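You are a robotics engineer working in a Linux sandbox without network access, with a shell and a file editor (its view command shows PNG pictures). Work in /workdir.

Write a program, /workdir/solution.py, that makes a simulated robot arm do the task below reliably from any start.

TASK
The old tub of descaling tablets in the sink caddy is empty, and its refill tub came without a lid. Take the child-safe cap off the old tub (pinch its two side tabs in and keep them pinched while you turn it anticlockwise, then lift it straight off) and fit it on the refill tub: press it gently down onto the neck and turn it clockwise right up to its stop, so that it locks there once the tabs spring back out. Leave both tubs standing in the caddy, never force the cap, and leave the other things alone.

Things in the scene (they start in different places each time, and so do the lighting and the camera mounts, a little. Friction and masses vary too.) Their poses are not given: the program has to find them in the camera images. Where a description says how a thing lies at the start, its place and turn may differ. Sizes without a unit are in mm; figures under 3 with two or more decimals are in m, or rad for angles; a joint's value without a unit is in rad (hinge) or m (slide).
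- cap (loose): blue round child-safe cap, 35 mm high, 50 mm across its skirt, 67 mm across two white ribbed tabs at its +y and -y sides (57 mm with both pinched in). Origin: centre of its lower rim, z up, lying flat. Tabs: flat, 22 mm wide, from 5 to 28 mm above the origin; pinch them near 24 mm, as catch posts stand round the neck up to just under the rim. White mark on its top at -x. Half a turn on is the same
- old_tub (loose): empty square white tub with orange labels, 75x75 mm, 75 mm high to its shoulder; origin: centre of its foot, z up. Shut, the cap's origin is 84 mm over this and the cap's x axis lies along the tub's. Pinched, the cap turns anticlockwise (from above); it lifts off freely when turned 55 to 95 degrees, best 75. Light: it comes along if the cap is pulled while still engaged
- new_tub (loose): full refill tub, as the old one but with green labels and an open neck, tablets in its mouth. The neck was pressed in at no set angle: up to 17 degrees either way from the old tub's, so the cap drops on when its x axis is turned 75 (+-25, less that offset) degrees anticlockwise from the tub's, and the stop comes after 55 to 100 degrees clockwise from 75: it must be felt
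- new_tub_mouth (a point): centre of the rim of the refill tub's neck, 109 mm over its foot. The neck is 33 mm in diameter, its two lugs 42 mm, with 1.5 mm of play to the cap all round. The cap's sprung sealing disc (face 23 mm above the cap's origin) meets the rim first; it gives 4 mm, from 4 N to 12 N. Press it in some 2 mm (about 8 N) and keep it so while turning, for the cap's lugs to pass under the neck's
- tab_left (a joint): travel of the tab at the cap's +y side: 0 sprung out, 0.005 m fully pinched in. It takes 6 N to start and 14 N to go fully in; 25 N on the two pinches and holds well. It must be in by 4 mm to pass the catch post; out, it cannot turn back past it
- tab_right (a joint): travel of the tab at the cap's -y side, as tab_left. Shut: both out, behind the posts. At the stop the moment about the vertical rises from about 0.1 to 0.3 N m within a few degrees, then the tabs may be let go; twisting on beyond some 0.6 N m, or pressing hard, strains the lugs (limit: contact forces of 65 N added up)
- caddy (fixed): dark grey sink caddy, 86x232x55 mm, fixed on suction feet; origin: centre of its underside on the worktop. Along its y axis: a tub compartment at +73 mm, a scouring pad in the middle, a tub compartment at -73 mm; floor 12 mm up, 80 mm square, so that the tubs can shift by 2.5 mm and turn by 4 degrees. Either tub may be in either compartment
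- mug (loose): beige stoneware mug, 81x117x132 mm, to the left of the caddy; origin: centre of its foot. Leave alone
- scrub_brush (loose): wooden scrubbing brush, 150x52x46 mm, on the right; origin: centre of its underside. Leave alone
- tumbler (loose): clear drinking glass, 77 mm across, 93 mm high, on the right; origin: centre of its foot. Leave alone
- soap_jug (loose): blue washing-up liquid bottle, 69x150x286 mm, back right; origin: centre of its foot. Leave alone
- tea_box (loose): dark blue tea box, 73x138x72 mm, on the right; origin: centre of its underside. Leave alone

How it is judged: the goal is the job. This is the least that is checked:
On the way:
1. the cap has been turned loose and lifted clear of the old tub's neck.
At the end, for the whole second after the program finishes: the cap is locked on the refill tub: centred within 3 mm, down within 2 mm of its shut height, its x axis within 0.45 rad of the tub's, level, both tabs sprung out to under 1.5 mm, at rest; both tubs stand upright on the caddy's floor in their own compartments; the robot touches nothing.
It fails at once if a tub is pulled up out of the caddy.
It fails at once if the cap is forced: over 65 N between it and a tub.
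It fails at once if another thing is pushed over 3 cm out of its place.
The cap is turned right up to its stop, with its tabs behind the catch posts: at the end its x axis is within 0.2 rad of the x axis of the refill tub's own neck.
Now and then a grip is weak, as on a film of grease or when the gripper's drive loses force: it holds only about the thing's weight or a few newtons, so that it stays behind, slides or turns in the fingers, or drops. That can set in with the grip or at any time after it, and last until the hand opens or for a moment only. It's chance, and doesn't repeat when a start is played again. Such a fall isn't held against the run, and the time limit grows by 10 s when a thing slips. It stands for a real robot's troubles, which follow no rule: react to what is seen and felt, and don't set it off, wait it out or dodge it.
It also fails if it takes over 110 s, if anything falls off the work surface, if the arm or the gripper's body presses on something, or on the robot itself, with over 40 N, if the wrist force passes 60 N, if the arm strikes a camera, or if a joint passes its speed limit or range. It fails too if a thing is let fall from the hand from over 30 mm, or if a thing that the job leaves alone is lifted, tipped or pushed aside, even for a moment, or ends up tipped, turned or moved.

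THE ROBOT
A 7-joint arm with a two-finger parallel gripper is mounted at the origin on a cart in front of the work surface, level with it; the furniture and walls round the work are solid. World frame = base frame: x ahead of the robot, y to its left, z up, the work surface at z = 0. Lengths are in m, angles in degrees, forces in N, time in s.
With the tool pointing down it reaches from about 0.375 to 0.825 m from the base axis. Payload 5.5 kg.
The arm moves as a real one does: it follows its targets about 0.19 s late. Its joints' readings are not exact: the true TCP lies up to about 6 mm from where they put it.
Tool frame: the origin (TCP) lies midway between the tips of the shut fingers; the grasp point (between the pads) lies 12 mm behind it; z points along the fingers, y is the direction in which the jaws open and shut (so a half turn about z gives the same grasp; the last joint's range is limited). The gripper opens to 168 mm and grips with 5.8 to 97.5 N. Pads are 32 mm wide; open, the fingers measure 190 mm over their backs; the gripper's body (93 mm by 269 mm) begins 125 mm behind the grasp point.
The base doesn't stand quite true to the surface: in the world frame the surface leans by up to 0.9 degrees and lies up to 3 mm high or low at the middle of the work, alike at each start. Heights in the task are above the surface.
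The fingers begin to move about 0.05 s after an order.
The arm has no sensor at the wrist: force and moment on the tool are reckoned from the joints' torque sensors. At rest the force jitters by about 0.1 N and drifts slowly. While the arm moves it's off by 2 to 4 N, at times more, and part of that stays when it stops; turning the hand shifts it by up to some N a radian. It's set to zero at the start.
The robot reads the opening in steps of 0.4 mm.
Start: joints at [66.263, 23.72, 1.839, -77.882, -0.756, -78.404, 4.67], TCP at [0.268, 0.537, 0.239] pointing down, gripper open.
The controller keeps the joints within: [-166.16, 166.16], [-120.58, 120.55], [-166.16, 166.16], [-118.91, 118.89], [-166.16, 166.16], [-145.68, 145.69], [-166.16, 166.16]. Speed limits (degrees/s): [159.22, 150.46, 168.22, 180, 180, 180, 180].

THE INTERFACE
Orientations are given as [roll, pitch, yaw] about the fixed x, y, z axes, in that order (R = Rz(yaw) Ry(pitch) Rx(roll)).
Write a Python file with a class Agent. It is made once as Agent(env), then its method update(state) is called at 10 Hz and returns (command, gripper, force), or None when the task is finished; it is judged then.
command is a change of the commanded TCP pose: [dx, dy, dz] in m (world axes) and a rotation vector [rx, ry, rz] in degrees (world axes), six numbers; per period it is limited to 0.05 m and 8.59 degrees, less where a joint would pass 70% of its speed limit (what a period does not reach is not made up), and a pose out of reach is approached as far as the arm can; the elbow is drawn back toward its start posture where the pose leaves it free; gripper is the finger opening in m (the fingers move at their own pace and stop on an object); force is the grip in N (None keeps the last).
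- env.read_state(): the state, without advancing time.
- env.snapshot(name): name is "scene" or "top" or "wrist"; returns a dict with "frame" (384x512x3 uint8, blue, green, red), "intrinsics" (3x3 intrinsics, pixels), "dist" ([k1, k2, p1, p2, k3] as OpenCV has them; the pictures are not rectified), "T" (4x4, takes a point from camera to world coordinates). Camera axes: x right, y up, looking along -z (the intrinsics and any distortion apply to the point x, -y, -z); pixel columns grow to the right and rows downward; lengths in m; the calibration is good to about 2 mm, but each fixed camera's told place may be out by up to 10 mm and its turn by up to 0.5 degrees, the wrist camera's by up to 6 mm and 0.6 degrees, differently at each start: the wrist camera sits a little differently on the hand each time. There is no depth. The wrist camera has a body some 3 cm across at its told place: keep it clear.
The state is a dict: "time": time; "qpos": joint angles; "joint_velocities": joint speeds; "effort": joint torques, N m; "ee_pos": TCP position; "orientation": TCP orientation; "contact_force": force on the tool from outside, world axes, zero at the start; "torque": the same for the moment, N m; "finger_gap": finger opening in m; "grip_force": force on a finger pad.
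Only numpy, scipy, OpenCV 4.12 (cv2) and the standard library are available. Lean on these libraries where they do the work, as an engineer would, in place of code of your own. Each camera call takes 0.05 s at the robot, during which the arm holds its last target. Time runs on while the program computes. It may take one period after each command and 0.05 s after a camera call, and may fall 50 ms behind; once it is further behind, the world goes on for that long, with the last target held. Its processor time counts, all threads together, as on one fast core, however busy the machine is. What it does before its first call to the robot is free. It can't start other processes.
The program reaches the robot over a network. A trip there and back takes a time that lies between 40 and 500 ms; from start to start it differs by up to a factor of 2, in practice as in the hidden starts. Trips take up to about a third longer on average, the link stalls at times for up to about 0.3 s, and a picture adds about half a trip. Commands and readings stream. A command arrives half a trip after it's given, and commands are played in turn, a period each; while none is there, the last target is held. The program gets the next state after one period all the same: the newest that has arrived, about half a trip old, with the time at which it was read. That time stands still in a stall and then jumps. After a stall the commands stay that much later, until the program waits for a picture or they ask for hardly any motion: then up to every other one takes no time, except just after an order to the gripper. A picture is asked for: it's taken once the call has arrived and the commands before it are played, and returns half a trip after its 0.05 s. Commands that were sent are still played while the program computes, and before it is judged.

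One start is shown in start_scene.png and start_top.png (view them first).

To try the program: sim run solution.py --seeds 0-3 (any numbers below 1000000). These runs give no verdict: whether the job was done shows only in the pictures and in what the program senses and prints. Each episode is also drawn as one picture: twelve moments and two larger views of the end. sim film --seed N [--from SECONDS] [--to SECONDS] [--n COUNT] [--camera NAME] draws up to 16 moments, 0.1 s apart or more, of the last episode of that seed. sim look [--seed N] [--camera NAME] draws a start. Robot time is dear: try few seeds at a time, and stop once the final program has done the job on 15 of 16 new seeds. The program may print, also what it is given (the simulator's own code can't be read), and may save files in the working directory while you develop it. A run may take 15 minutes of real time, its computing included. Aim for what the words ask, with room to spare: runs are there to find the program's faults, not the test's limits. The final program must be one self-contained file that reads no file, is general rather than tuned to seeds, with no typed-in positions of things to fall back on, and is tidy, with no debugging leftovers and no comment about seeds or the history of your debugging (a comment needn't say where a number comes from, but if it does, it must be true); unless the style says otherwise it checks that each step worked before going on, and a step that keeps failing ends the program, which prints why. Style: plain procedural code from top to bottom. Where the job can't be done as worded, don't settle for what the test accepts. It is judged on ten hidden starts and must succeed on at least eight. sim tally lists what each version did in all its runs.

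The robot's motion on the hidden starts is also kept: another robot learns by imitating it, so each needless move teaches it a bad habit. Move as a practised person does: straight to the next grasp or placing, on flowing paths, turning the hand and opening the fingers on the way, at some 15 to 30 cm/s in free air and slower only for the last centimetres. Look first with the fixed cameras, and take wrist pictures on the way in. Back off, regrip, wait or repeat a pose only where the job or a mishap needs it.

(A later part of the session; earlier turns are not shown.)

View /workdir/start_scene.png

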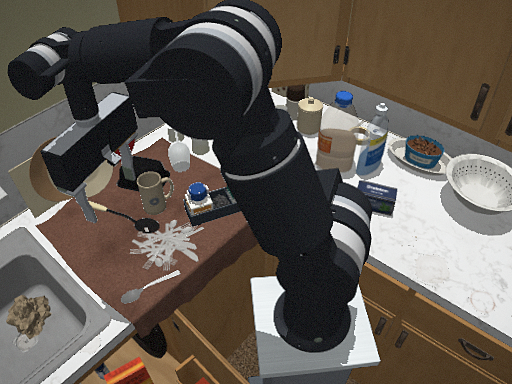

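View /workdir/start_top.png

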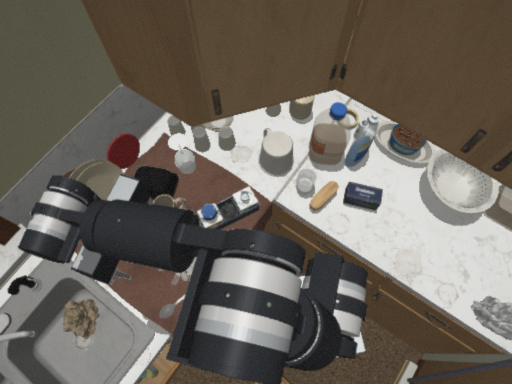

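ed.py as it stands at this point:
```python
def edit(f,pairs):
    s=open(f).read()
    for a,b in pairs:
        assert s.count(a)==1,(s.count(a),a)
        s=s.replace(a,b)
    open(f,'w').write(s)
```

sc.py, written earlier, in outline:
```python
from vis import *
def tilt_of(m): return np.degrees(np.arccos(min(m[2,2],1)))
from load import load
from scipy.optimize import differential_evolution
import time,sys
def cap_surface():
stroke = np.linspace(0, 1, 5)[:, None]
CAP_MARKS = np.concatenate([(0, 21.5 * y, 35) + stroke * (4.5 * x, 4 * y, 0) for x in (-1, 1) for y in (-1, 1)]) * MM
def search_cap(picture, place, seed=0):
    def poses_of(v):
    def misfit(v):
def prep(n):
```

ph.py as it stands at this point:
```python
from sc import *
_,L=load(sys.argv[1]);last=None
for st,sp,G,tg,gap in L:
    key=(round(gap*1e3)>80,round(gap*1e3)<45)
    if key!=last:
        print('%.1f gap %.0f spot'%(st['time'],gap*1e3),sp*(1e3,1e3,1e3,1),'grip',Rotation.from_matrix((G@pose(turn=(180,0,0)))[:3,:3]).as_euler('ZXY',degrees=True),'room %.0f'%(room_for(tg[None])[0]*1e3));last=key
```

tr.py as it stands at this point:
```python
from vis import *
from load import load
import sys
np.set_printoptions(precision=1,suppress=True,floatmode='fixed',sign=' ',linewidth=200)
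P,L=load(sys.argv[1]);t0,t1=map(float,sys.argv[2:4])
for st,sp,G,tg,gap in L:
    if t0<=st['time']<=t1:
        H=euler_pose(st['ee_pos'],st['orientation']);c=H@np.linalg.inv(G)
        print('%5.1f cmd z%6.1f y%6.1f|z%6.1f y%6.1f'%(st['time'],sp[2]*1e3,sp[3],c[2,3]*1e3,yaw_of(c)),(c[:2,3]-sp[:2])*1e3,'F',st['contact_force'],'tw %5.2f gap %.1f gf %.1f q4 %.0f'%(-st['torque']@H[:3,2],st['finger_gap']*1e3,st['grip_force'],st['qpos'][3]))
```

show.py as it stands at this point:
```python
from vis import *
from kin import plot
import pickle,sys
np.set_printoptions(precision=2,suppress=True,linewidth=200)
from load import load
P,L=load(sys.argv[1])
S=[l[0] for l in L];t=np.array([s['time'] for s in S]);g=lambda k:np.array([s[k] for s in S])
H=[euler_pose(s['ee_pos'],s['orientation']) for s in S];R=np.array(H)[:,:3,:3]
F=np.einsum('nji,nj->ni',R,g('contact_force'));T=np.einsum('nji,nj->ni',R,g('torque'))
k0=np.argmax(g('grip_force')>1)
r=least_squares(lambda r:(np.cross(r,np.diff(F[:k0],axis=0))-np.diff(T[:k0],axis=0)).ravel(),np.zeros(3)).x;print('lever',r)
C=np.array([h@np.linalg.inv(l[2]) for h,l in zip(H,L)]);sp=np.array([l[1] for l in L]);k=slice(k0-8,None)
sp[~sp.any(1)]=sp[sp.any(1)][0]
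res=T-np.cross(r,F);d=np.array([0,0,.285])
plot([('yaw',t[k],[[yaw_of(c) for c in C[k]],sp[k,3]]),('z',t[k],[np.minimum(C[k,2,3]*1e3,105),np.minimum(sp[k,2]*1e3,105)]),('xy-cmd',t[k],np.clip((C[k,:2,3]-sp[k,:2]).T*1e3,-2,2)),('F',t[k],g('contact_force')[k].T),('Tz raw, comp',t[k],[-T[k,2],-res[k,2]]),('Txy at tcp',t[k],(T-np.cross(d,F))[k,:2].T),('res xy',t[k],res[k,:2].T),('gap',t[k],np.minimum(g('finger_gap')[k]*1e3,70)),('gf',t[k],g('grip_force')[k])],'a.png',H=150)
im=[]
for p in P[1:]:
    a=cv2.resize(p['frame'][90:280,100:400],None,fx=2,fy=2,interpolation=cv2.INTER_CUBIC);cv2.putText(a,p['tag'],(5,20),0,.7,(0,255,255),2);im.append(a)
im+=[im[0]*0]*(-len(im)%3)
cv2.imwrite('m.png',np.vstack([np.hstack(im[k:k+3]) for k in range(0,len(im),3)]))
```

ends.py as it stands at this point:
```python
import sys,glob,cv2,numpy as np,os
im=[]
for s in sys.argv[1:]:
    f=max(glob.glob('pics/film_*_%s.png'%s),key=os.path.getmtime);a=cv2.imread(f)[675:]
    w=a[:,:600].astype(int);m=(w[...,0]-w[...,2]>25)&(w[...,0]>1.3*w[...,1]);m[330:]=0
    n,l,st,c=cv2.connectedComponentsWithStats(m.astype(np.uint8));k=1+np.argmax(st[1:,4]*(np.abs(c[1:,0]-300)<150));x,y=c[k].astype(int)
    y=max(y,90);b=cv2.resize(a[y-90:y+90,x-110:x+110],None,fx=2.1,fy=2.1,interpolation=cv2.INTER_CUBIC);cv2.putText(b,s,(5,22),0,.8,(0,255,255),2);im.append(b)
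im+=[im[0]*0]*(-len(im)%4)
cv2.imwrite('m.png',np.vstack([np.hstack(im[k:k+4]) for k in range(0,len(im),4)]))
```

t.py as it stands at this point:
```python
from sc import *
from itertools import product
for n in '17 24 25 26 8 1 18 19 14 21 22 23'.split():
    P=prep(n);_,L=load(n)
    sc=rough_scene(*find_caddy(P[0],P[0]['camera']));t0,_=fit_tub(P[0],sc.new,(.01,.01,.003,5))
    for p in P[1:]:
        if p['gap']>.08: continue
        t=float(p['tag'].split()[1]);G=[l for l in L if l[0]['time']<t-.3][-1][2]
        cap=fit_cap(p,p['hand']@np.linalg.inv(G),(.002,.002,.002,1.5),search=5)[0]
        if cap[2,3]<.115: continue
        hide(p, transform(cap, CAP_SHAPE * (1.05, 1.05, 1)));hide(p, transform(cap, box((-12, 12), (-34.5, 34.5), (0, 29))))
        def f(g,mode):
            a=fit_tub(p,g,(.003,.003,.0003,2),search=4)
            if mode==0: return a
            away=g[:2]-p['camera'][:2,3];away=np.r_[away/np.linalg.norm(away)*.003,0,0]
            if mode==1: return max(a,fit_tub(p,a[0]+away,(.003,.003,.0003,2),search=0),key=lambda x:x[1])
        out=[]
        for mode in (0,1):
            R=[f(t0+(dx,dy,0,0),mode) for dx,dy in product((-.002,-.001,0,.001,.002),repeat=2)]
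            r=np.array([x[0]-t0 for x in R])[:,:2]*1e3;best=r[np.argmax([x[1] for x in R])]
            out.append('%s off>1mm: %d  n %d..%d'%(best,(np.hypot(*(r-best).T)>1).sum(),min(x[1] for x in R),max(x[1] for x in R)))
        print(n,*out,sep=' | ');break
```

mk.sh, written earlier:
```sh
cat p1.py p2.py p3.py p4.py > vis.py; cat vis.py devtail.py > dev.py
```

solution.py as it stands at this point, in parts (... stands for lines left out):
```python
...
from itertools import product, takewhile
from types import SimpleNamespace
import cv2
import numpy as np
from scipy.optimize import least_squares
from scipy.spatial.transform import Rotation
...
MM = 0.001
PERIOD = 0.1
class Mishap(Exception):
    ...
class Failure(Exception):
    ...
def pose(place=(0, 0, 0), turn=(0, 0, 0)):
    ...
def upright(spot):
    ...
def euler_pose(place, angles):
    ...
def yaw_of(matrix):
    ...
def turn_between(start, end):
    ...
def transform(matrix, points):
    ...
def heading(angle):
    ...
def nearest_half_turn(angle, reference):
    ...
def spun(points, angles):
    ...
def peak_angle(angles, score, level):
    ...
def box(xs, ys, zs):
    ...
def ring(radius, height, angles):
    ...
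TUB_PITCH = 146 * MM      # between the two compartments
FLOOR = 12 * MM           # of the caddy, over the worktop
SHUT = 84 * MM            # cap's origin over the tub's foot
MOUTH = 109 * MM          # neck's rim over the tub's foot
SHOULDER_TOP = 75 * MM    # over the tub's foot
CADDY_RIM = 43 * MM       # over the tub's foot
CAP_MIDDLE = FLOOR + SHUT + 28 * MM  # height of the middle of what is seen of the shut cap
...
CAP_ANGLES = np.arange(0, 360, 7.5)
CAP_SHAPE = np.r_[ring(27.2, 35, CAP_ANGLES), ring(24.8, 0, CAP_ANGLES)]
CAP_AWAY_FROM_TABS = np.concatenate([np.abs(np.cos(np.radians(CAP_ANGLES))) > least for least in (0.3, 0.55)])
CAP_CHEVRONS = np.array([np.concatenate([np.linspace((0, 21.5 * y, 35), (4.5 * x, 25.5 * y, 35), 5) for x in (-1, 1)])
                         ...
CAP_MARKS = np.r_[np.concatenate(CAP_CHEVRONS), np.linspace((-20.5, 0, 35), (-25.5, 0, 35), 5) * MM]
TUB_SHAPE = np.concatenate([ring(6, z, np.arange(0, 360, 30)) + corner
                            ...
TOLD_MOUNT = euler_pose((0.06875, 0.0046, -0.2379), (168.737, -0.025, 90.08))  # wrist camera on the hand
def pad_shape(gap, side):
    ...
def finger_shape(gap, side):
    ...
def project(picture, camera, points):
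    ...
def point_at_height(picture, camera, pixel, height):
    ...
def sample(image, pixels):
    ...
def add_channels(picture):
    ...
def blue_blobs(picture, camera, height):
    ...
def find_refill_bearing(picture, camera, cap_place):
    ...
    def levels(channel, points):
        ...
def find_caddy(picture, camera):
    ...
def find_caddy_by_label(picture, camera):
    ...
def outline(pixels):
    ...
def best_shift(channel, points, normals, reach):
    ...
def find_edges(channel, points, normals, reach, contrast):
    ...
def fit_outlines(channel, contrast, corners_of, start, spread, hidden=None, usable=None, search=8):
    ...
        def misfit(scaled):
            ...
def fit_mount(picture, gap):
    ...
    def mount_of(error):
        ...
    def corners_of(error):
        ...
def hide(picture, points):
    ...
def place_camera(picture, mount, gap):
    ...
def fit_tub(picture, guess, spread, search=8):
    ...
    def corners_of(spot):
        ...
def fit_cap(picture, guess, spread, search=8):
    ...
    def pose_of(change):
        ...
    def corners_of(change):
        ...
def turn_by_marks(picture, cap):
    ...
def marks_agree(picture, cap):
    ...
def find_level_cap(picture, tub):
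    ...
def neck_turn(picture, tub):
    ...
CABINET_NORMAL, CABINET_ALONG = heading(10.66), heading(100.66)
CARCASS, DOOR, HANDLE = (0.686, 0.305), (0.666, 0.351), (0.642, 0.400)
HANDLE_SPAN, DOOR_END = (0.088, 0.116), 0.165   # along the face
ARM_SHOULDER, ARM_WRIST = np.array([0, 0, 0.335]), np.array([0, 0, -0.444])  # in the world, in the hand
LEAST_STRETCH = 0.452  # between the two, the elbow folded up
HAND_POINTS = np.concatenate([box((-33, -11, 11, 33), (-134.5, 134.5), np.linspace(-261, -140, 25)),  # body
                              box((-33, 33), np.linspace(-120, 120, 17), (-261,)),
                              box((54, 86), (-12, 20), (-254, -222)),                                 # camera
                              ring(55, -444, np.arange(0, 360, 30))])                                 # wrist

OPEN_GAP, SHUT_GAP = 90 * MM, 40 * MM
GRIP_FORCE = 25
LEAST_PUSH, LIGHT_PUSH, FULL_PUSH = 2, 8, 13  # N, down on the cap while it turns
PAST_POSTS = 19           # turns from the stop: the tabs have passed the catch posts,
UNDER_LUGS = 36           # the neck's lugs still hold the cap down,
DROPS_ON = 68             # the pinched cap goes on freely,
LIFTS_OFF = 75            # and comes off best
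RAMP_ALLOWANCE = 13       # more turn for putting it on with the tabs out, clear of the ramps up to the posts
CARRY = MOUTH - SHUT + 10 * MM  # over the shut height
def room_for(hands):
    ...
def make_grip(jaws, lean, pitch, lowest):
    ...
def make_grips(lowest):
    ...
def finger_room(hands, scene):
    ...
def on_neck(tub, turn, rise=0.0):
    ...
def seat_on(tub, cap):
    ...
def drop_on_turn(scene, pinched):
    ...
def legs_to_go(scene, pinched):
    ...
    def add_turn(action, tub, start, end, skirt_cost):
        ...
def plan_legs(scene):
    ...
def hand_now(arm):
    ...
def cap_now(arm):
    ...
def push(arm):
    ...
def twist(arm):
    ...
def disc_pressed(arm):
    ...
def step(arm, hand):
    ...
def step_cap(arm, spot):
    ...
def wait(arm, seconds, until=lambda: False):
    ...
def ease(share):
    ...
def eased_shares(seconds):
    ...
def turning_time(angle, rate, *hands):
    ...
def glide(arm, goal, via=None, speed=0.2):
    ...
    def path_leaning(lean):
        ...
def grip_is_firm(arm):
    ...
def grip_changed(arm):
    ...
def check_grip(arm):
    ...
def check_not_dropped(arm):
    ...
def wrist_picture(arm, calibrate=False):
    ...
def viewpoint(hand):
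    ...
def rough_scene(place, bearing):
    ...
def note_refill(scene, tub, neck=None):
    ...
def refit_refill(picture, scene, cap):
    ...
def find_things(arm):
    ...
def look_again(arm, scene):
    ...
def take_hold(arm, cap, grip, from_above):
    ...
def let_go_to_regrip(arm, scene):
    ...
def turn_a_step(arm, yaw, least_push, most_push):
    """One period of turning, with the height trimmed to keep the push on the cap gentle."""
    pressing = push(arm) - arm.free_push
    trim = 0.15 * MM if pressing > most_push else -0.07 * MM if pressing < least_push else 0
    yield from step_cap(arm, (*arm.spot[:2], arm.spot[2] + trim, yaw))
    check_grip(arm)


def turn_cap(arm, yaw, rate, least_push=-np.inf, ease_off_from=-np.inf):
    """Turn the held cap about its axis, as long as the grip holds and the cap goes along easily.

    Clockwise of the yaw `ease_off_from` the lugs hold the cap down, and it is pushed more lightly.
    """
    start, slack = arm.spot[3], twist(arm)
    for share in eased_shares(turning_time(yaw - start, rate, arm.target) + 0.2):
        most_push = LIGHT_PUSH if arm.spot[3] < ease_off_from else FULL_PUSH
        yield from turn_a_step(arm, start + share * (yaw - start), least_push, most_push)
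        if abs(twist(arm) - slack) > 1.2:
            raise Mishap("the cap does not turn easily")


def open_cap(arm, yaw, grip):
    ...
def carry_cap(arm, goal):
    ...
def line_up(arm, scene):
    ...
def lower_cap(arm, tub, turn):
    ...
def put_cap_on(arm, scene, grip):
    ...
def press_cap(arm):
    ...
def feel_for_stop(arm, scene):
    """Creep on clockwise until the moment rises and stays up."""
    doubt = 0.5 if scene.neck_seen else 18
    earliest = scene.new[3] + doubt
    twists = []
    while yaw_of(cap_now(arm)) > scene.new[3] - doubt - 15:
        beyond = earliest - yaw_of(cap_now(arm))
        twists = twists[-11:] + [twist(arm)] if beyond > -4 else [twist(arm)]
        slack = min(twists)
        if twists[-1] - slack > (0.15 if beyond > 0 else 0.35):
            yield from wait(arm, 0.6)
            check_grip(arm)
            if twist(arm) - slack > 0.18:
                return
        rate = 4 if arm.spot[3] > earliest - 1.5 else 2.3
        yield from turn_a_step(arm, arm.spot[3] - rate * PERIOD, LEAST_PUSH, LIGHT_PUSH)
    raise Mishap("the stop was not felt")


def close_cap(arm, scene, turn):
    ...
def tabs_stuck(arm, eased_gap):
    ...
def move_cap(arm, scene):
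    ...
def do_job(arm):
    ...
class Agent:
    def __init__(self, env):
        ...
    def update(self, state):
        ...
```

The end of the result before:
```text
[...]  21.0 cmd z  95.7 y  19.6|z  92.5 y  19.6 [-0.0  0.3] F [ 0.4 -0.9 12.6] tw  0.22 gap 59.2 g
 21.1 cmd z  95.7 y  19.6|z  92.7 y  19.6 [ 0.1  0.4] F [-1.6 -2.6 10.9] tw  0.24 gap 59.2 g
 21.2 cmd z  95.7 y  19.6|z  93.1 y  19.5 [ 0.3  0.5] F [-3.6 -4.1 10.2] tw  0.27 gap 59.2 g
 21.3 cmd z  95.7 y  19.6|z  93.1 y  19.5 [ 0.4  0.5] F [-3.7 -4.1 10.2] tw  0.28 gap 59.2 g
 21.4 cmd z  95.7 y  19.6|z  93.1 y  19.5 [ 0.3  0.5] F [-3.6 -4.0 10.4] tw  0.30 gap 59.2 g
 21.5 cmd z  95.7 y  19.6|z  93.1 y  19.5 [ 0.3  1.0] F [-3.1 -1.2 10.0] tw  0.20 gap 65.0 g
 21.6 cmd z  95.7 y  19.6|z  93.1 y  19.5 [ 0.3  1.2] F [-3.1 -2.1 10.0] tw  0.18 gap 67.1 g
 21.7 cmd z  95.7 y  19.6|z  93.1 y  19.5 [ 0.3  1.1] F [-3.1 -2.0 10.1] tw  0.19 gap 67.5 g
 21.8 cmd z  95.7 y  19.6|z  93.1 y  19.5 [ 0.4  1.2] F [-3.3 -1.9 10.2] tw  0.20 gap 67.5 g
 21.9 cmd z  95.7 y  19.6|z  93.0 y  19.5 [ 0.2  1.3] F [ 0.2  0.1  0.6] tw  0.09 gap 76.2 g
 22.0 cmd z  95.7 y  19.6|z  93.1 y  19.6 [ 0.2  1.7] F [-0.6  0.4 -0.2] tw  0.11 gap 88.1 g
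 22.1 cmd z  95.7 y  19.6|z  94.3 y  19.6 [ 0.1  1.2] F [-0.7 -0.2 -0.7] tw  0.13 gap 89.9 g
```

```bash
cd /workdir && python3 - <<'E'
from ed import edit
edit('p4.py',[
('''    trim = 0.15 * MM if pressing > most_push else -0.07 * MM if pressing < least_push else 0
''','''    trim = np.clip(0.025 * (pressing - np.clip(pressing, least_push, most_push)), -0.12, 0.2) * MM
'''),
('''    earliest = scene.new[3] + doubt
''','''    earliest = scene.new[3] + doubt
    play = np.clip(scene.new_body_yaw - scene.old[3] + 3, 0, 3)  # a tub that is not pressed down turns along this far
'''),
('''        beyond = earliest - yaw_of(cap_now(arm))
''','''        beyond = earliest - yaw_of(cap_now(arm)) - (play if push(arm) - arm.free_push < LEAST_PUSH else 0)
'''),
])
edit('p3.py',[("= 2, 8, 13","= 3, 8, 13")])
E
sh mk.sh; cp vis.py solution.py; awk 'length>120' solution.py; sim run dev.py --seeds 109,112,113 | grep -vE "drawn|printed"; cat > st.py <<'E'
from sc import *
np.set_printoptions(precision=2,suppress=True,floatmode='fixed',sign=' ',linewidth=250)
for n in sys.argv[1:]:
    _,L=load(n);k=max(i for i,l in enumerate(L) if l[0]['grip_force']>18);r=[]
    for st,sp,G,tg,gap in L[k-54:k+8:3]:
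        H=euler_pose(st['ee_pos'],st['orientation']);r.append((yaw_of(H@np.linalg.inv(G))-L[k][1][3],-st['torque']@H[:3,2],st['contact_force'][2]))
    print(n);[print(' '.join('%6.2f'%v for v in row)) for row in np.array(r).T]
E
python3 st.py 29 30 31
```

```text
seed 109: ran (24.82 s, 0.06 s of it while the program computed)
  peaks (forces smoothed over 0.04 s; joint_speed as a share of its limit): {'wrist_N': 24.08, 'joint_speed': 0.3}
    log 29
    done: the cap is locked on the refill tub, turned -1.3 degrees from its neck
seed 112: ran (25.92 s, 0.06 s of it while the program computed)
  peaks (forces smoothed over 0.04 s; joint_speed as a share of its limit): {'wrist_N': 11.0, 'joint_speed': 0.32}
    log 30
    done: the cap is locked on the refill tub, turned -1.9 degrees from its neck
seed 113: ran (37.12 s)
  peaks (forces smoothed over 0.04 s; joint_speed as a share of its limit): {'wrist_N': 18.65, 'joint_speed': 0.43}
    log 31
    8.1 s: the cap does not turn easily
    changing grip after the carry leg, for want of room
    done: the cap is locked on the refill tub, turned -0.4 degrees from its neck
3 run
29
 69.44  69.45  69.46  69.45  69.41  67.12  60.46  50.00  37.59  24.98  14.45   7.81   5.22   3.99   2.80   1.60   0.42  -0.05  -0.09  -0.09  -0.03
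  0.48   0.56   0.54   0.52   0.53   0.51   0.47   0.57   0.48   0.44   0.04  -0.14  -0.02   0.04   0.17   0.21   0.15   0.25   0.32   0.22   0.16
  2.24   6.43   7.44   8.60   8.63  11.56  10.79  11.19  10.16   9.82  11.22   9.35  10.34  16.60  24.24  22.00  16.36  10.70   9.85   9.42  -0.42
30
 70.81  70.82  70.82  70.04  64.59  54.70  41.94  28.77  17.28   9.70   6.80   5.57   4.37   3.17   1.99   1.17   0.47   0.10   0.08   0.07   0.06
  0.07   0.05   0.05   0.06   0.05   0.07   0.01   0.26   0.28   0.38   0.41   0.46   0.37   0.46   0.52   0.59   0.57   0.59   0.58   0.56   0.56
  3.04   8.31   9.53   9.28   9.71   8.18   9.79   9.66  10.19   8.45   8.11  11.07  12.37  11.46  10.96   9.97   8.74   8.87   8.55   8.52   0.24
31
 83.98  83.45  78.18  67.59  53.33  37.78  23.49  12.83   7.47   5.77   4.57   3.37   2.19   1.19   0.48   0.26   0.25   0.05   0.02   0.02  -0.02
  0.97   1.09   1.14   0.88   0.55   0.28   0.20   0.09  -0.06  -0.20  -0.33  -0.31  -0.22  -0.07  -0.15  -0.16  -0.14  -0.11  -0.11  -0.16  -0.21
  6.73   6.83   6.03   7.52   7.69   5.44   0.38  -0.34  -0.12   5.98   8.74   9.35   9.24   8.01   7.29   6.83   6.68   6.50   6.67   6.21   1.25
```

```bash
cd /workdir && python3 ph.py 31; python3 tr.py 31 5.2 9.6 | cut -c1-112;  python3 show.py 31
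```

View /workdir/a.png

```text
0.0 gap 90 spot [0. 0. 0. 0.] grip [-180.    0.  180.] room 195
5.5 gap 40 spot [542.3 159.   93.5  57.7] grip [ -0. -16.   0.] room 24
8.1 gap 90 spot [542.3 159.   94.6 124.2] grip [ -0. -16.   0.] room 18
12.4 gap 40 spot [544.1 160.2  95.5 135.5] grip [-102.   -0.   -5.] room 32
22.2 gap 56 spot [419.6 237.7  94.4 148.9] grip [-101.9   -0.    -5. ] room 45
22.6 gap 90 spot [419.6 237.7  94.4 148.9] grip [-101.9   -0.    -5. ] room 45
26.2 gap 40 spot [419.6 237.8  96.2 149. ] grip [-0. -0.  0.] room 77
33.2 gap 64 spot [419.6 237.8  93.9  65.1] grip [-0. -0.  0.] room 57
33.6 gap 90 spot [419.6 237.8  93.9  65.1] grip [-0. -0.  0.] room 57
  5.3 cmd z  93.5 y  57.7|z 124.8 y  57.5 [-6.7 -6.4] F [-1.4  1.0  1.6] tw -0.06 gap 89.9 gf 0.0 q4 -105
  5.4 cmd z  93.5 y  57.7|z 116.4 y  57.6 [-4.1 -1.7] F [-1.4  2.5  2.8] tw  0.25 gap 89.9 gf 0.0 q4 -105
  5.5 cmd z  93.5 y  57.7|z 107.9 y  57.7 [-3.1  0.8] F [-2.0  0.7  3.2] tw -0.18 gap 89.9 gf 0.0 q4 -105
  5.6 cmd z  93.5 y  57.7|z 100.9 y  57.9 [-2.4  2.3] F [-2.1  1.1  2.3] tw -0.16 gap 89.9 gf 0.0 q4 -105
  5.7 cmd z  93.5 y  57.7|z  96.6 y  57.8 [-1.4  1.9] F [-2.1  2.1  2.6] tw  0.11 gap 89.9 gf 0.0 q4 -105
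  5.8 cmd z  93.5 y  57.7|z  94.8 y  57.8 [-0.6  1.0] F [-2.4  1.8  2.6] tw  0.03 gap 89.9 gf 0.0 q4 -106
  5.9 cmd z  93.5 y  57.7|z  94.6 y  57.7 [ 0.1  0.6] F [-2.6  2.1  2.8] tw  0.08 gap 89.9 gf 0.0 q4 -106
  6.0 cmd z  93.5 y  57.7|z  94.5 y  57.7 [ 0.3  0.5] F [-2.7  2.0  2.5] tw  0.05 gap 88.4 gf 0.0 q4 -106
  6.1 cmd z  93.5 y  57.7|z  94.4 y  57.7 [ 0.3  0.5] F [-2.6  2.0  2.5] tw  0.07 gap 71.5 gf 0.0 q4 -106
  6.2 cmd z  93.5 y  57.7|z  94.4 y  57.7 [ 0.5  0.4] F [-3.3  2.1  5.9] tw  0.07 gap 60.6 gf 24.0 q4 -106
  6.3 cmd z  94.6 y  58.0|z  94.4 y  57.7 [ 0.5  0.4] F [-4.1  1.8  7.0] tw  0.05 gap 60.6 gf 24.1 q4 -106
  6.4 cmd z  94.6 y  59.0|z  94.3 y  57.7 [ 0.5  0.4] F [-4.4  2.0  8.2] tw -0.02 gap 60.6 gf 24.2 q4 -106
  6.5 cmd z  94.6 y  60.8|z  94.3 y  57.7 [ 0.5  0.4] F [-4.3  2.2  9.3] tw  0.01 gap 60.6 gf 24.2 q4 -106
  6.6 cmd z  94.6 y  63.1|z  94.2 y  57.7 [ 0.5  0.4] F [-4.5  2.3  9.7] tw  0.00 gap 60.6 gf 24.3 q4 -106
  6.7 cmd z  94.6 y  66.1|z  94.2 y  57.7 [ 0.5  0.4] F [-4.6  2.3  9.9] tw -0.01 gap 60.6 gf 24.3 q4 -106
  6.8 cmd z  94.6 y  69.6|z  94.2 y  57.7 [ 0.5  0.4] F [-4.3  2.4 10.3] tw -0.00 gap 60.6 gf 24.3 q4 -106
  6.9 cmd z  94.6 y  73.5|z  94.0 y  57.7 [ 0.5  0.4] F [-3.5  3.4 11.1] tw  0.08 gap 60.6 gf 24.4 q4 -106
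  7.0 cmd z  94.6 y  77.9|z  93.4 y  58.2 [ 0.4  0.2] F [-2.9  2.8 11.8] tw  0.04 gap 60.6 gf 24.5 q4 -106
  7.1 cmd z  94.6 y  82.6|z  93.0 y  59.3 [ 0.4 -0.0] F [-2.7  2.4 12.8] tw  0.08 gap 60.6 gf 24.5 q4 -106
  7.2 cmd z  94.6 y  87.5|z  93.0 y  61.0 [ 0.4 -0.1] F [-2.1  1.8 12.9] tw  0.16 gap 60.6 gf 24.5 q4 -107
  7.3 cmd z  94.6 y  92.6|z  93.1 y  63.4 [ 0.3 -0.1] F [-2.3  2.3 12.6] tw  0.29 gap 60.6 gf 24.5 q4 -107
  7.4 cmd z  94.6 y  97.7|z  93.2 y  66.3 [ 0.4 -0.2] F [-2.2  2.5 11.9] tw  0.37 gap 60.6 gf 24.5 q4 -108
  7.5 cmd z  94.6 y 102.8|z  93.5 y  69.9 [ 0.9 -0.7] F [-2.7  1.2 11.1] tw  0.06 gap 60.6 gf 24.5 q4 -109
  7.6 cmd z  94.6 y 107.7|z  93.5 y  73.8 [ 0.8 -0.7] F [-1.3  1.6 12.3] tw  0.38 gap 60.6 gf 24.5 q4 -110
  7.7 cmd z  94.6 y 112.4|z  93.4 y  78.1 [ 0.7 -0.6] F [-1.7  1.0 11.8] tw  0.24 gap 60.6 gf 24.5 q4 -111
  7.8 cmd z  94.6 y 116.8|z  93.4 y  82.8 [ 0.6 -0.5] F [-2.3  1.1 12.3] tw  0.31 gap 60.6 gf 24.5 q4 -112
  7.9 cmd z  94.6 y 120.8|z  93.5 y  87.6 [ 0.6 -0.5] F [-2.6  2.1 13.1] tw  0.67 gap 60.6 gf 24.5 q4 -112
  8.0 cmd z  94.6 y 124.2|z  93.5 y  92.6 [ 0.5 -0.5] F [-2.6  2.3 11.8] tw  0.79 gap 60.6 gf 24.5 q4 -113
  8.1 cmd z  94.6 y 124.2|z  93.5 y  97.7 [ 0.5 -0.5] F [-3.6  3.7 10.8] tw  1.28 gap 60.6 gf 24.5 q4 -113
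  8.2 cmd z  94.6 y 124.2|z  93.6 y 102.7 [ 0.5 -0.7] F [-3.3  3.7 11.4] tw  1.31 gap 60.6 gf 24.5 q4 -114
  8.3 cmd z  94.6 y 124.2|z  93.7 y 107.5 [ 1.2 -0.6] F [-3.6  3.3 11.3] tw  1.35 gap 60.6 gf 24.5 q4 -114
  8.4 cmd z  94.6 y 124.2|z  93.4 y 112.1 [ 1.9 -0.6] F [-2.9  3.7 11.8] tw  1.22 gap 60.6 gf 24.5 q4 -114
  8.5 cmd z  94.6 y 124.2|z  93.0 y 116.4 [ 1.7 -0.8] F [-3.1  5.2 20.5] tw  1.12 gap 60.6 gf 24.8 q4 -114
  8.6 cmd z  94.6 y 124.2|z  93.0 y 120.3 [ 1.5 -0.9] F [-4.7  3.5 14.3] tw  1.06 gap 62.1 gf 13.4 q4 -113
  8.7 cmd z  94.6 y 124.2|z  92.9 y 122.6 [ 0.7 -2.0] F [-3.9  1.3  2.2] tw  0.96 gap 79.1 gf 0.0 q4 -113
  8.8 cmd z  94.6 y 124.2|z  93.1 y 123.6 [-0.2 -1.6] F [-3.9  1.6  1.8] tw  0.79 gap 88.8 gf 0.0 q4 -113
  8.9 cmd z  94.6 y 124.2|z  94.1 y 124.1 [-0.8 -0.4] F [-2.9  1.0  1.3] tw  0.68 gap 89.9 gf 0.0 q4 -113
  9.0 cmd z  94.6 y 124.2|z  97.0 y 124.2 [-2.5 -1.6] F [-2.7  1.8 -0.8] tw  0.94 gap 89.9 gf 0.0 q4 -112
  9.1 cmd z  94.6 y 124.2|z 105.7 y 124.2 [-4.4 -2.7] F [-2.7  0.9 -1.7] tw  0.67 gap 89.9 gf 0.0 q4 -112
  9.2 cmd z  94.6 y 124.2|z 119.2 y 124.3 [-5.4 -2.8] F [-1.9  0.6  0.4] tw  0.47 gap 89.9 gf 0.0 q4 -111
lever [-0.03  0.28  0.01]
```

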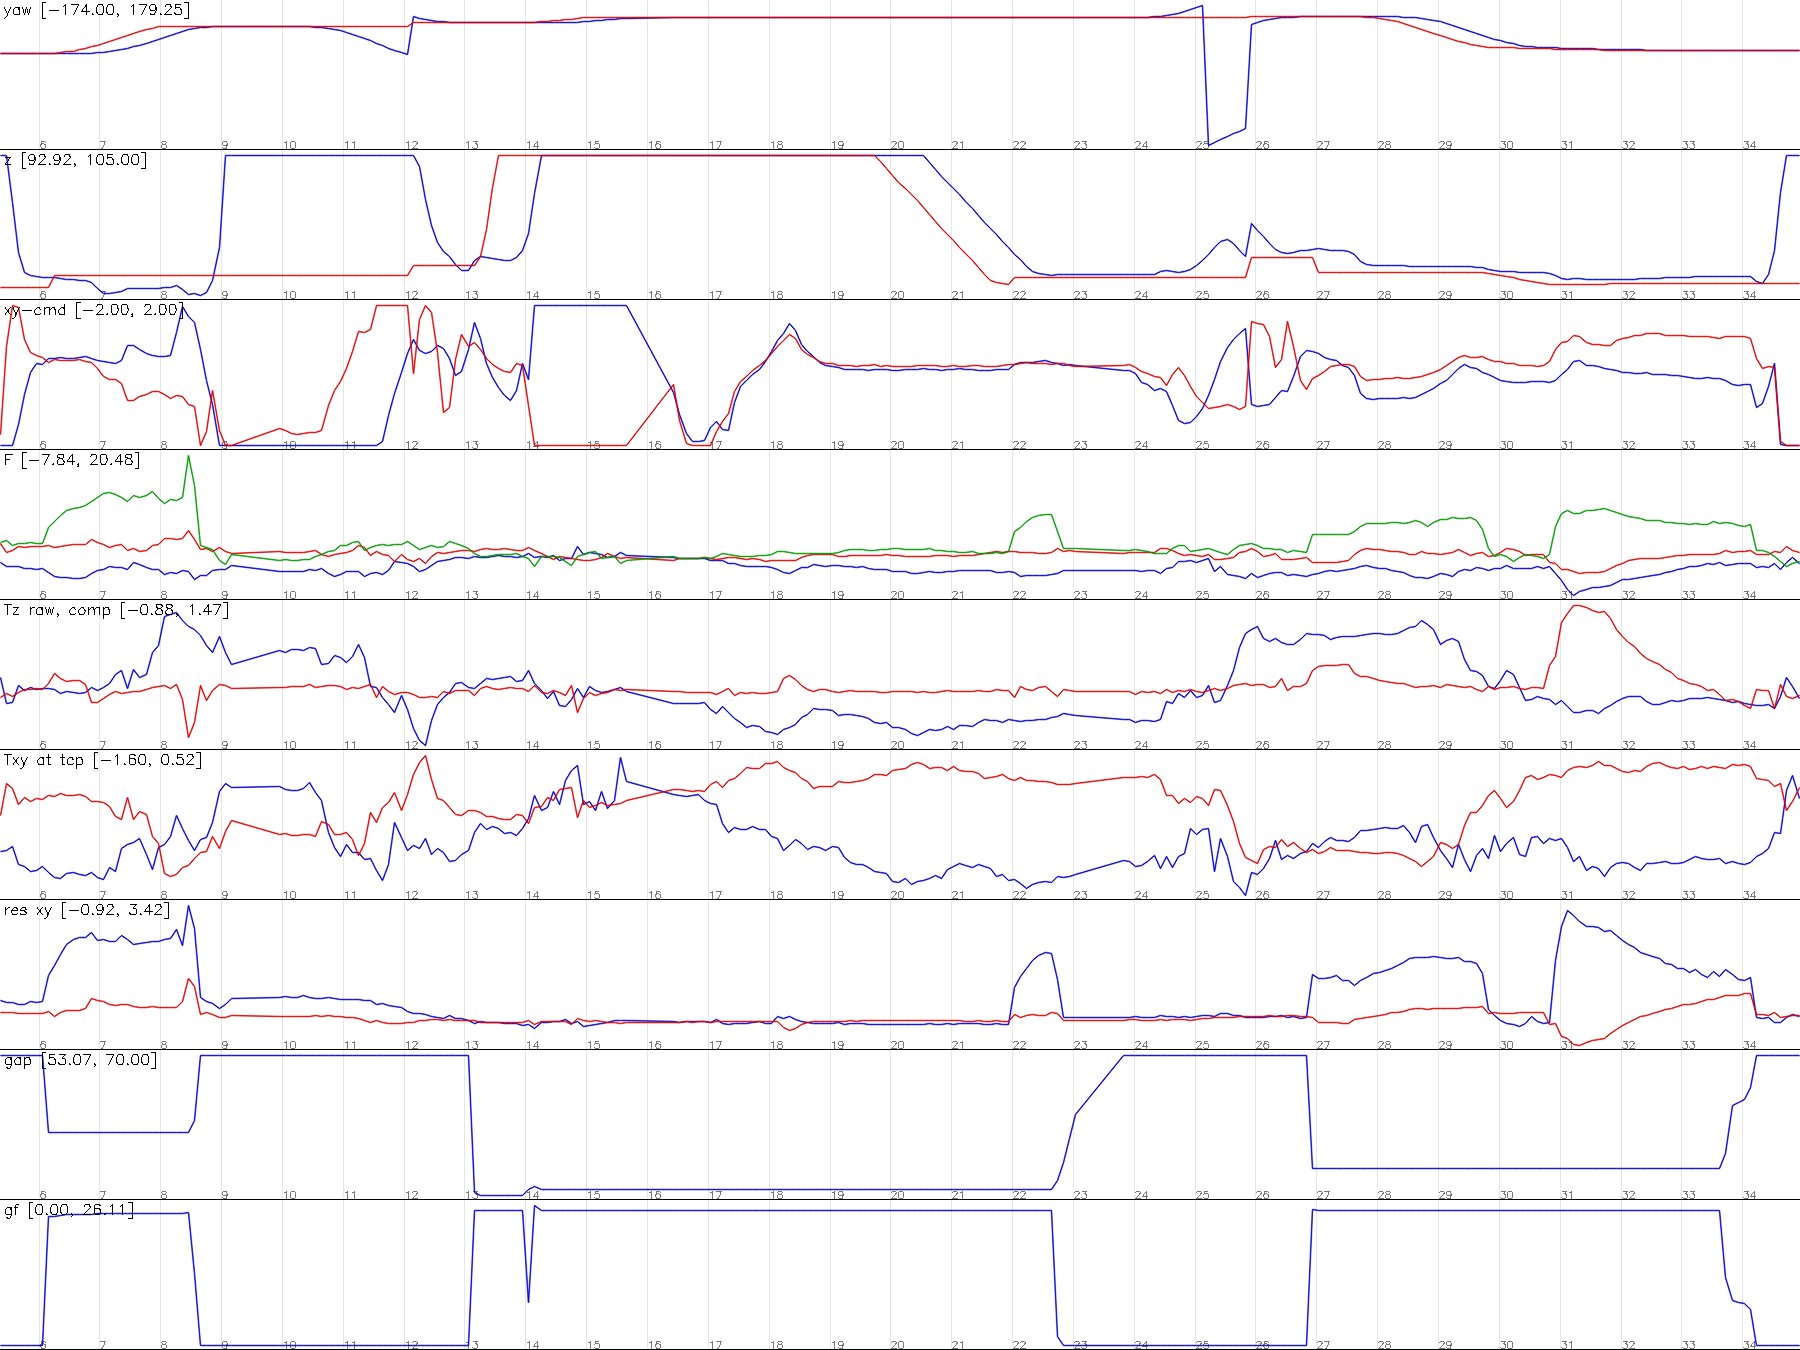

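```bash
cd /workdir && python3 - <<'E'
from ed import edit
edit('p4.py',[("        if abs(twist(arm) - slack) > 1.2:\n","        if abs(twist(arm) - slack) > 1.6:  # in a fast turn the reading alone can wander by over 1 N m\n")])
E
sh mk.sh; cp vis.py solution.py; awk 'length>120' solution.py; md5sum solution.py; sim run solution.py --seeds 120-123 | grep -vE "drawn|printed"
```

```text
bfd7c541349f597f0f77617838a7dc51  solution.py
seed 120: ran (26.12 s)
  peaks (forces smoothed over 0.04 s; joint_speed as a share of its limit): {'wrist_N': 15.91, 'joint_speed': 0.33}
    done: the cap is locked on the refill tub, turned -2.2 degrees from its neck
seed 121: ran (28.92 s, 0.05 s of it while the program computed)
  peaks (forces smoothed over 0.04 s; joint_speed as a share of its limit): {'wrist_N': 19.73, 'joint_speed': 0.37}
    done: the cap is locked on the refill tub, turned -0.9 degrees from its neck
seed 122: ran (26.93 s)
  peaks (forces smoothed over 0.04 s; joint_speed as a share of its limit): {'wrist_N': 10.47, 'joint_speed': 0.31}
    done: the cap is locked on the refill tub, turned -3.2 degrees from its neck
seed 123: ran (38.62 s)
  peaks (forces smoothed over 0.04 s; joint_speed as a share of its limit): {'wrist_N': 13.56, 'joint_speed': 0.46}
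    changing grip after the open leg, for want of room
    changing grip after the close leg, for want of room
    done: the cap is locked on the refill tub, turned 0.5 degrees from its neck
4 run
```

```bash
cd /workdir && sim run solution.py --seeds 124-127 | grep -vE "drawn|printed"; python3 ends.py 120 121 122 123 124 125 126 127
```

View /workdir/m.png

```text
seed 124: ran (29.29 s)
  peaks (forces smoothed over 0.04 s; joint_speed as a share of its limit): {'wrist_N': 14.52, 'joint_speed': 0.34}
    done: the cap is locked on the refill tub, turned -2.4 degrees from its neck
seed 125: ran (27.43 s)
  peaks (forces smoothed over 0.04 s; joint_speed as a share of its limit): {'wrist_N': 13.3, 'joint_speed': 0.33}
    done: the cap is locked on the refill tub, turned -1.4 degrees from its neck
seed 126: ran (40.33 s, 0.06 s of it while the program computed)
  peaks (forces smoothed over 0.04 s; joint_speed as a share of its limit): {'wrist_N': 11.35, 'joint_speed': 0.44}
    changing grip after the open leg, for want of room
    changing grip after the close leg, for want of room
    done: the cap is locked on the refill tub, turned -2.8 degrees from its neck
seed 127: ran (33.42 s)
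  peaks (forces smoothed over 0.04 s; joint_speed as a share of its limit): {'wrist_N': 14.48, 'joint_speed': 0.37}
    changing grip after the open leg, for want of room
    changing grip after the close leg, for want of room
    done: the cap is locked on the refill tub, turned -2.8 degrees from its neck
4 run
```

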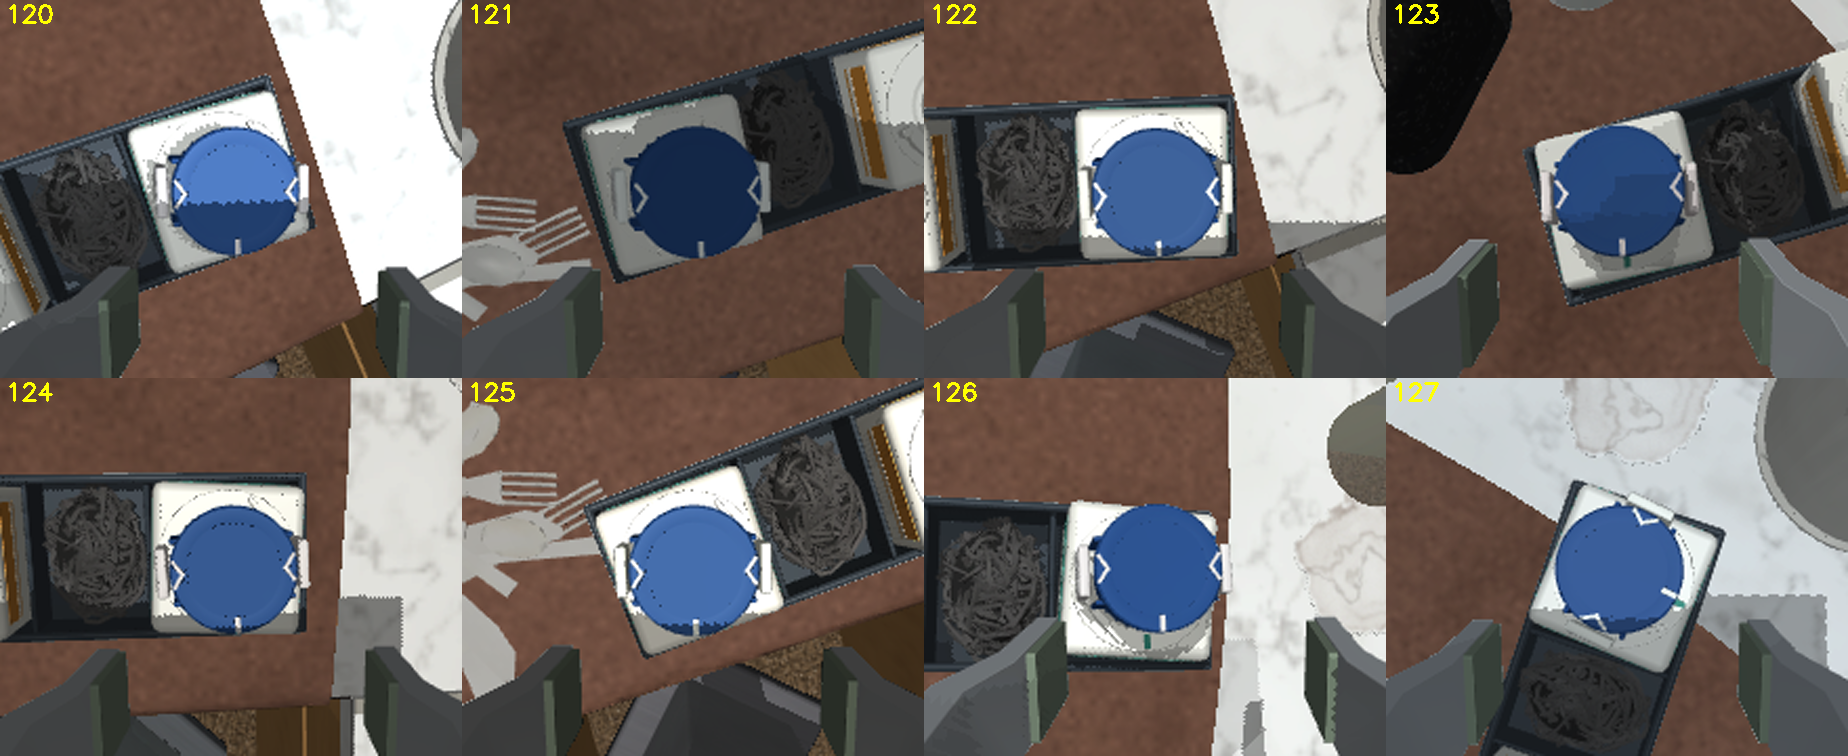

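```bash
cd /workdir && sim run solution.py --seeds 128-131 | grep -vE "drawn|printed"
```

```text
seed 128: ran (26.3 s, 0.05 s of it while the program computed)
  peaks (forces smoothed over 0.04 s; joint_speed as a share of its limit): {'wrist_N': 10.79, 'joint_speed': 0.31}
    done: the cap is locked on the refill tub, turned -2.2 degrees from its neck
seed 129: ran (28.05 s, 0.05 s of it while the program computed)
  peaks (forces smoothed over 0.04 s; joint_speed as a share of its limit): {'wrist_N': 10.79, 'joint_speed': 0.35}
    done: the cap is locked on the refill tub, turned -0.8 degrees from its neck
seed 130: ran (24.04 s, 0.05 s of it while the program computed)
  peaks (forces smoothed over 0.04 s; joint_speed as a share of its limit): {'wrist_N': 17.94, 'joint_speed': 0.36}
    done: the cap is locked on the refill tub, turned -1.8 degrees from its neck
seed 131: ran (34.29 s)
  peaks (forces smoothed over 0.04 s; joint_speed as a share of its limit): {'wrist_N': 10.65, 'joint_speed': 0.5}
    changing grip after the open leg, for want of room
    changing grip after the close leg, for want of room
    done: the cap is locked on the refill tub, turned -1.9 degrees from its neck
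4 run
```

```bash
cd /workdir && sim run solution.py --seeds 132-135 | grep -vE "drawn|printed"; python3 ends.py 128 129 130 131 132 133 134 135; sim tally | tail -8; md5sum solution.py
```

View /workdir/m.png

```text
seed 132: ran (32.43 s)
  peaks (forces smoothed over 0.04 s; joint_speed as a share of its limit): {'wrist_N': 17.31, 'joint_speed': 0.34}
    changing grip after the open leg, for want of room
    done: the cap is locked on the refill tub, turned -2.5 degrees from its neck
seed 133: ran (27.76 s, 0.05 s of it while the program computed)
  peaks (forces smoothed over 0.04 s; joint_speed as a share of its limit): {'wrist_N': 15.01, 'joint_speed': 0.35}
    done: the cap is locked on the refill tub, turned -0.7 degrees from its neck
seed 134: ran (38.31 s, 0.06 s of it while the program computed)
  peaks (forces smoothed over 0.04 s; joint_speed as a share of its limit): {'wrist_N': 15.53, 'joint_speed': 0.41}
    changing grip after the open leg, for want of room
    changing grip after the carry leg, for want of room
    done: the cap is locked on the refill tub, turned -1.6 degrees from its neck
seed 135: ran (4.68 s)
  peaks (forces smoothed over 0.04 s; joint_speed as a share of its limit): {'wrist_N': 1.21, 'joint_speed': 0.19}
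    stopped: there is no room for the hand to take and turn the cap
4 run
version 22, dev.py: 1 runs, on seeds 42; peak wrist force 15 N, highest fall 0 mm, largest shift of a thing to be left alone 1 mm
version 23, solution.py: 8 runs, on seeds 100-107; peak wrist force 24 N, highest fall 3 mm, largest shift of a thing to be left alone 2 mm
version 24, dev.py: 2 runs, on seeds 104-105; peak wrist force 11 N, highest fall 1 mm, largest shift of a thing to be left alone 2 mm
version 25, solution.py: 4 runs, on seeds 108-111; peak wrist force 27 N, highest fall 0 mm, largest shift of a thing to be left alone 2 mm
version 26, dev.py: 3 runs, on seeds 108-109,111; peak wrist force 28 N, highest fall 0 mm, largest shift of a thing to be left alone 2 mm
version 27, dev.py: 2 runs, on seeds 109,111; peak wrist force 14 N, highest fall 0 mm, largest shift of a thing to be left alone 2 mm
version 28, dev.py: 3 runs, on seeds 109,112-113; peak wrist force 24 N, highest fall 0 mm, largest shift of a thing to be left alone 2 mm
version 29, solution.py as it stands: 16 runs, on seeds 120-135; peak wrist force 20 N, highest fall 7 mm, largest shift of a thing to be left alone 2 mm
bfd7c541349f597f0f77617838a7dc51  solution.py
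```

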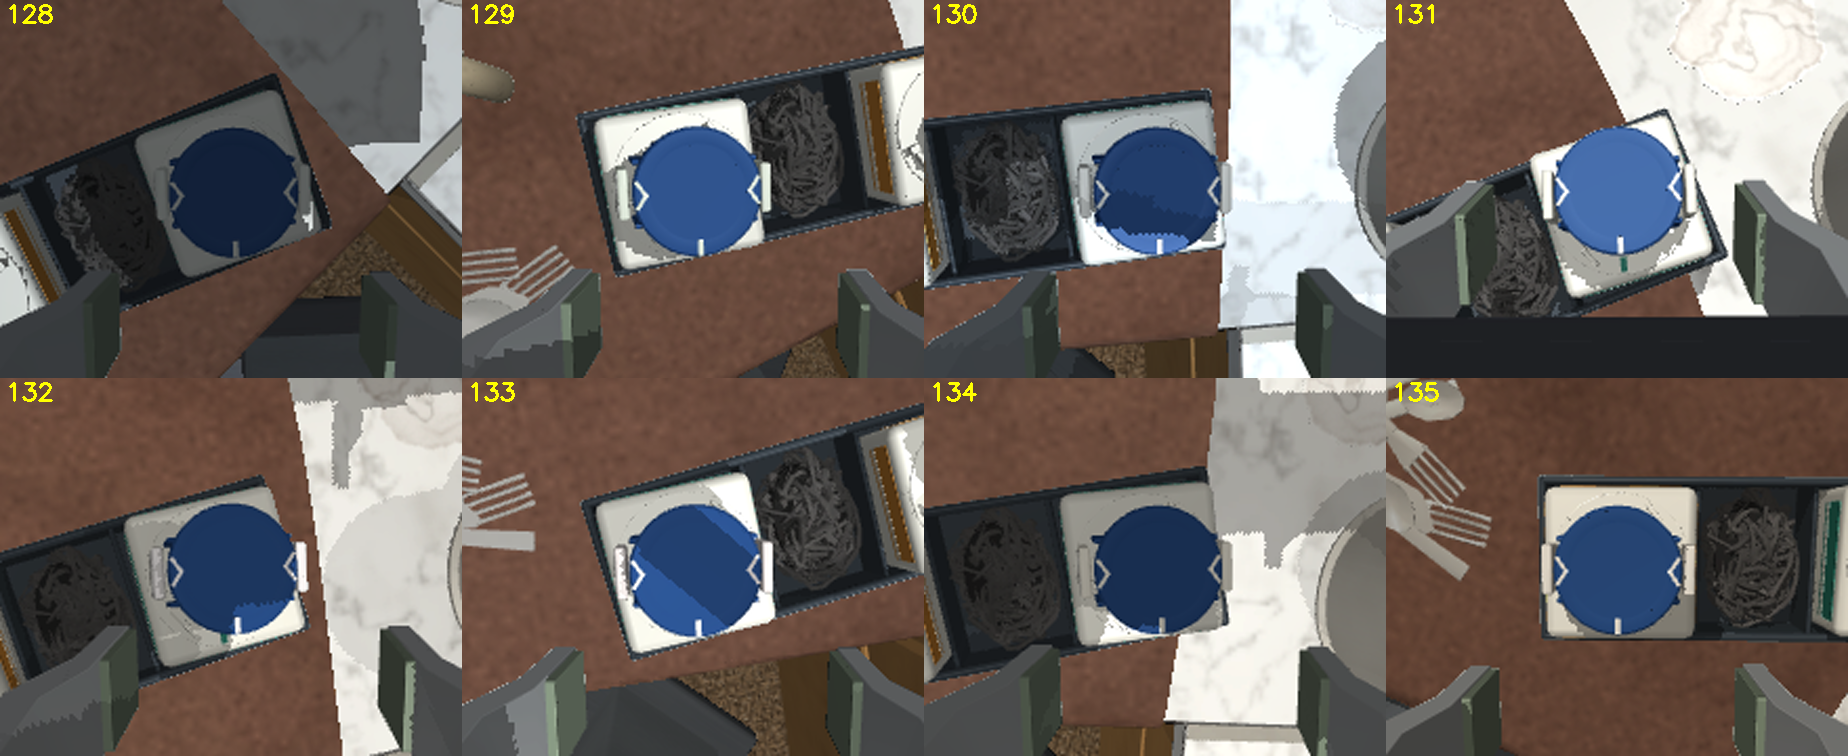

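```bash
cd /workdir && sim look --seed 135 --camera top; ls -t pics | head -2; cat > t.py <<'E'
from sc import *
import glob,os
P,L=load('31');p=dict(P[0]);f=max(glob.glob('pics/*135*'),key=os.path.getmtime);im=cv2.imread(f);print(f,im.shape)
p['frame']=cv2.resize(im,(512,384),interpolation=cv2.INTER_AREA);add_channels(p)
pl,b=find_caddy(p,p['T']);print(pl*1e3,b,(pl+heading(b)*.146)*1e3)
for off in (-17,-10,0,10,17):
    sc=rough_scene(pl,b);sc.neck_seen=True;sc.new[3]+=off
    print(off,[(l.action,round(l.room*1e3),bool(l.grip.pinches),round(l.grip.tilt)) for l in plan_legs(sc)])
E
python3 t.py
```

```text
picture: /workdir/pics/look_105.png
look_105.png
film_72_135.png
pics/film_72_135.png (1125, 1200, 3)
[163.  646.6 124. ] -97.34683838427667 [144.3 501.8 124. ]
-17 [('open', 249, True, 0), ('open', 249, True, 0), ('carry', 113, True, 0), ('close', 113, True, 0), ('close', 113, True, 0), ('close', 113, True, 0)]
-10 [('open', 249, True, 0), ('open', 249, True, 0), ('carry', 113, True, 0), ('close', 113, True, 0), ('close', 113, True, 0), ('close', 113, True, 0)]
0 [('open', 249, True, 0), ('open', 249, True, 0), ('carry', 113, True, 0), ('close', 113, True, 0), ('close', 113, True, 0), ('close', 113, True, 0)]
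10 [('open', 249, True, 0), ('open', 249, True, 0), ('carry', 113, True, 0), ('close', 113, True, 0), ('close', 113, True, 0), ('close', 113, True, 0)]
17 [('open', 249, True, 0), ('open', 249, True, 0), ('carry', 113, True, 0), ('close', 113, True, 0), ('close', 113, True, 0), ('close', 113, True, 0)]
```

```bash
cd /workdir && sed -i "s#f=max(glob.glob('pics/\*135\*'),key=os.path.getmtime)#f='pics/look_105.png'#" t.py && python3 t.py
```

```text
pics/look_105.png (384, 512, 3)
[472.1 276.2 124. ] -19.93678625460394 [609.3 226.4 124. ]
-17 [('open', 23, True, 3), ('open', 23, True, 3), ('carry', -4, False, 17), ('close', 27, False, 26), ('close', 27, False, 26), ('close', 21, False, 26)]
-10 [('open', 23, True, 3), ('open', 23, True, 3), ('carry', -5, False, 17), ('close', 22, False, 26), ('close', 27, False, 26), ('close', 27, False, 26)]
0 [('open', 23, True, 3), ('open', 23, True, 3), ('carry', -8, False, 17), ('close', 26, False, 26), ('close', 27, False, 26), ('close', 27, False, 26)]
10 [('open', 23, True, 3), ('open', 23, True, 3), ('carry', -19, False, 21), ('close', 7, False, 26), ('close', 27, False, 26), ('close', 18, False, 21)]
17 [('open', 23, True, 3), ('open', 23, True, 3), ('carry', -28, False, 21), ('close', -5, False, 26), ('close', 27, False, 26), ('close', 18, False, 21)]
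```

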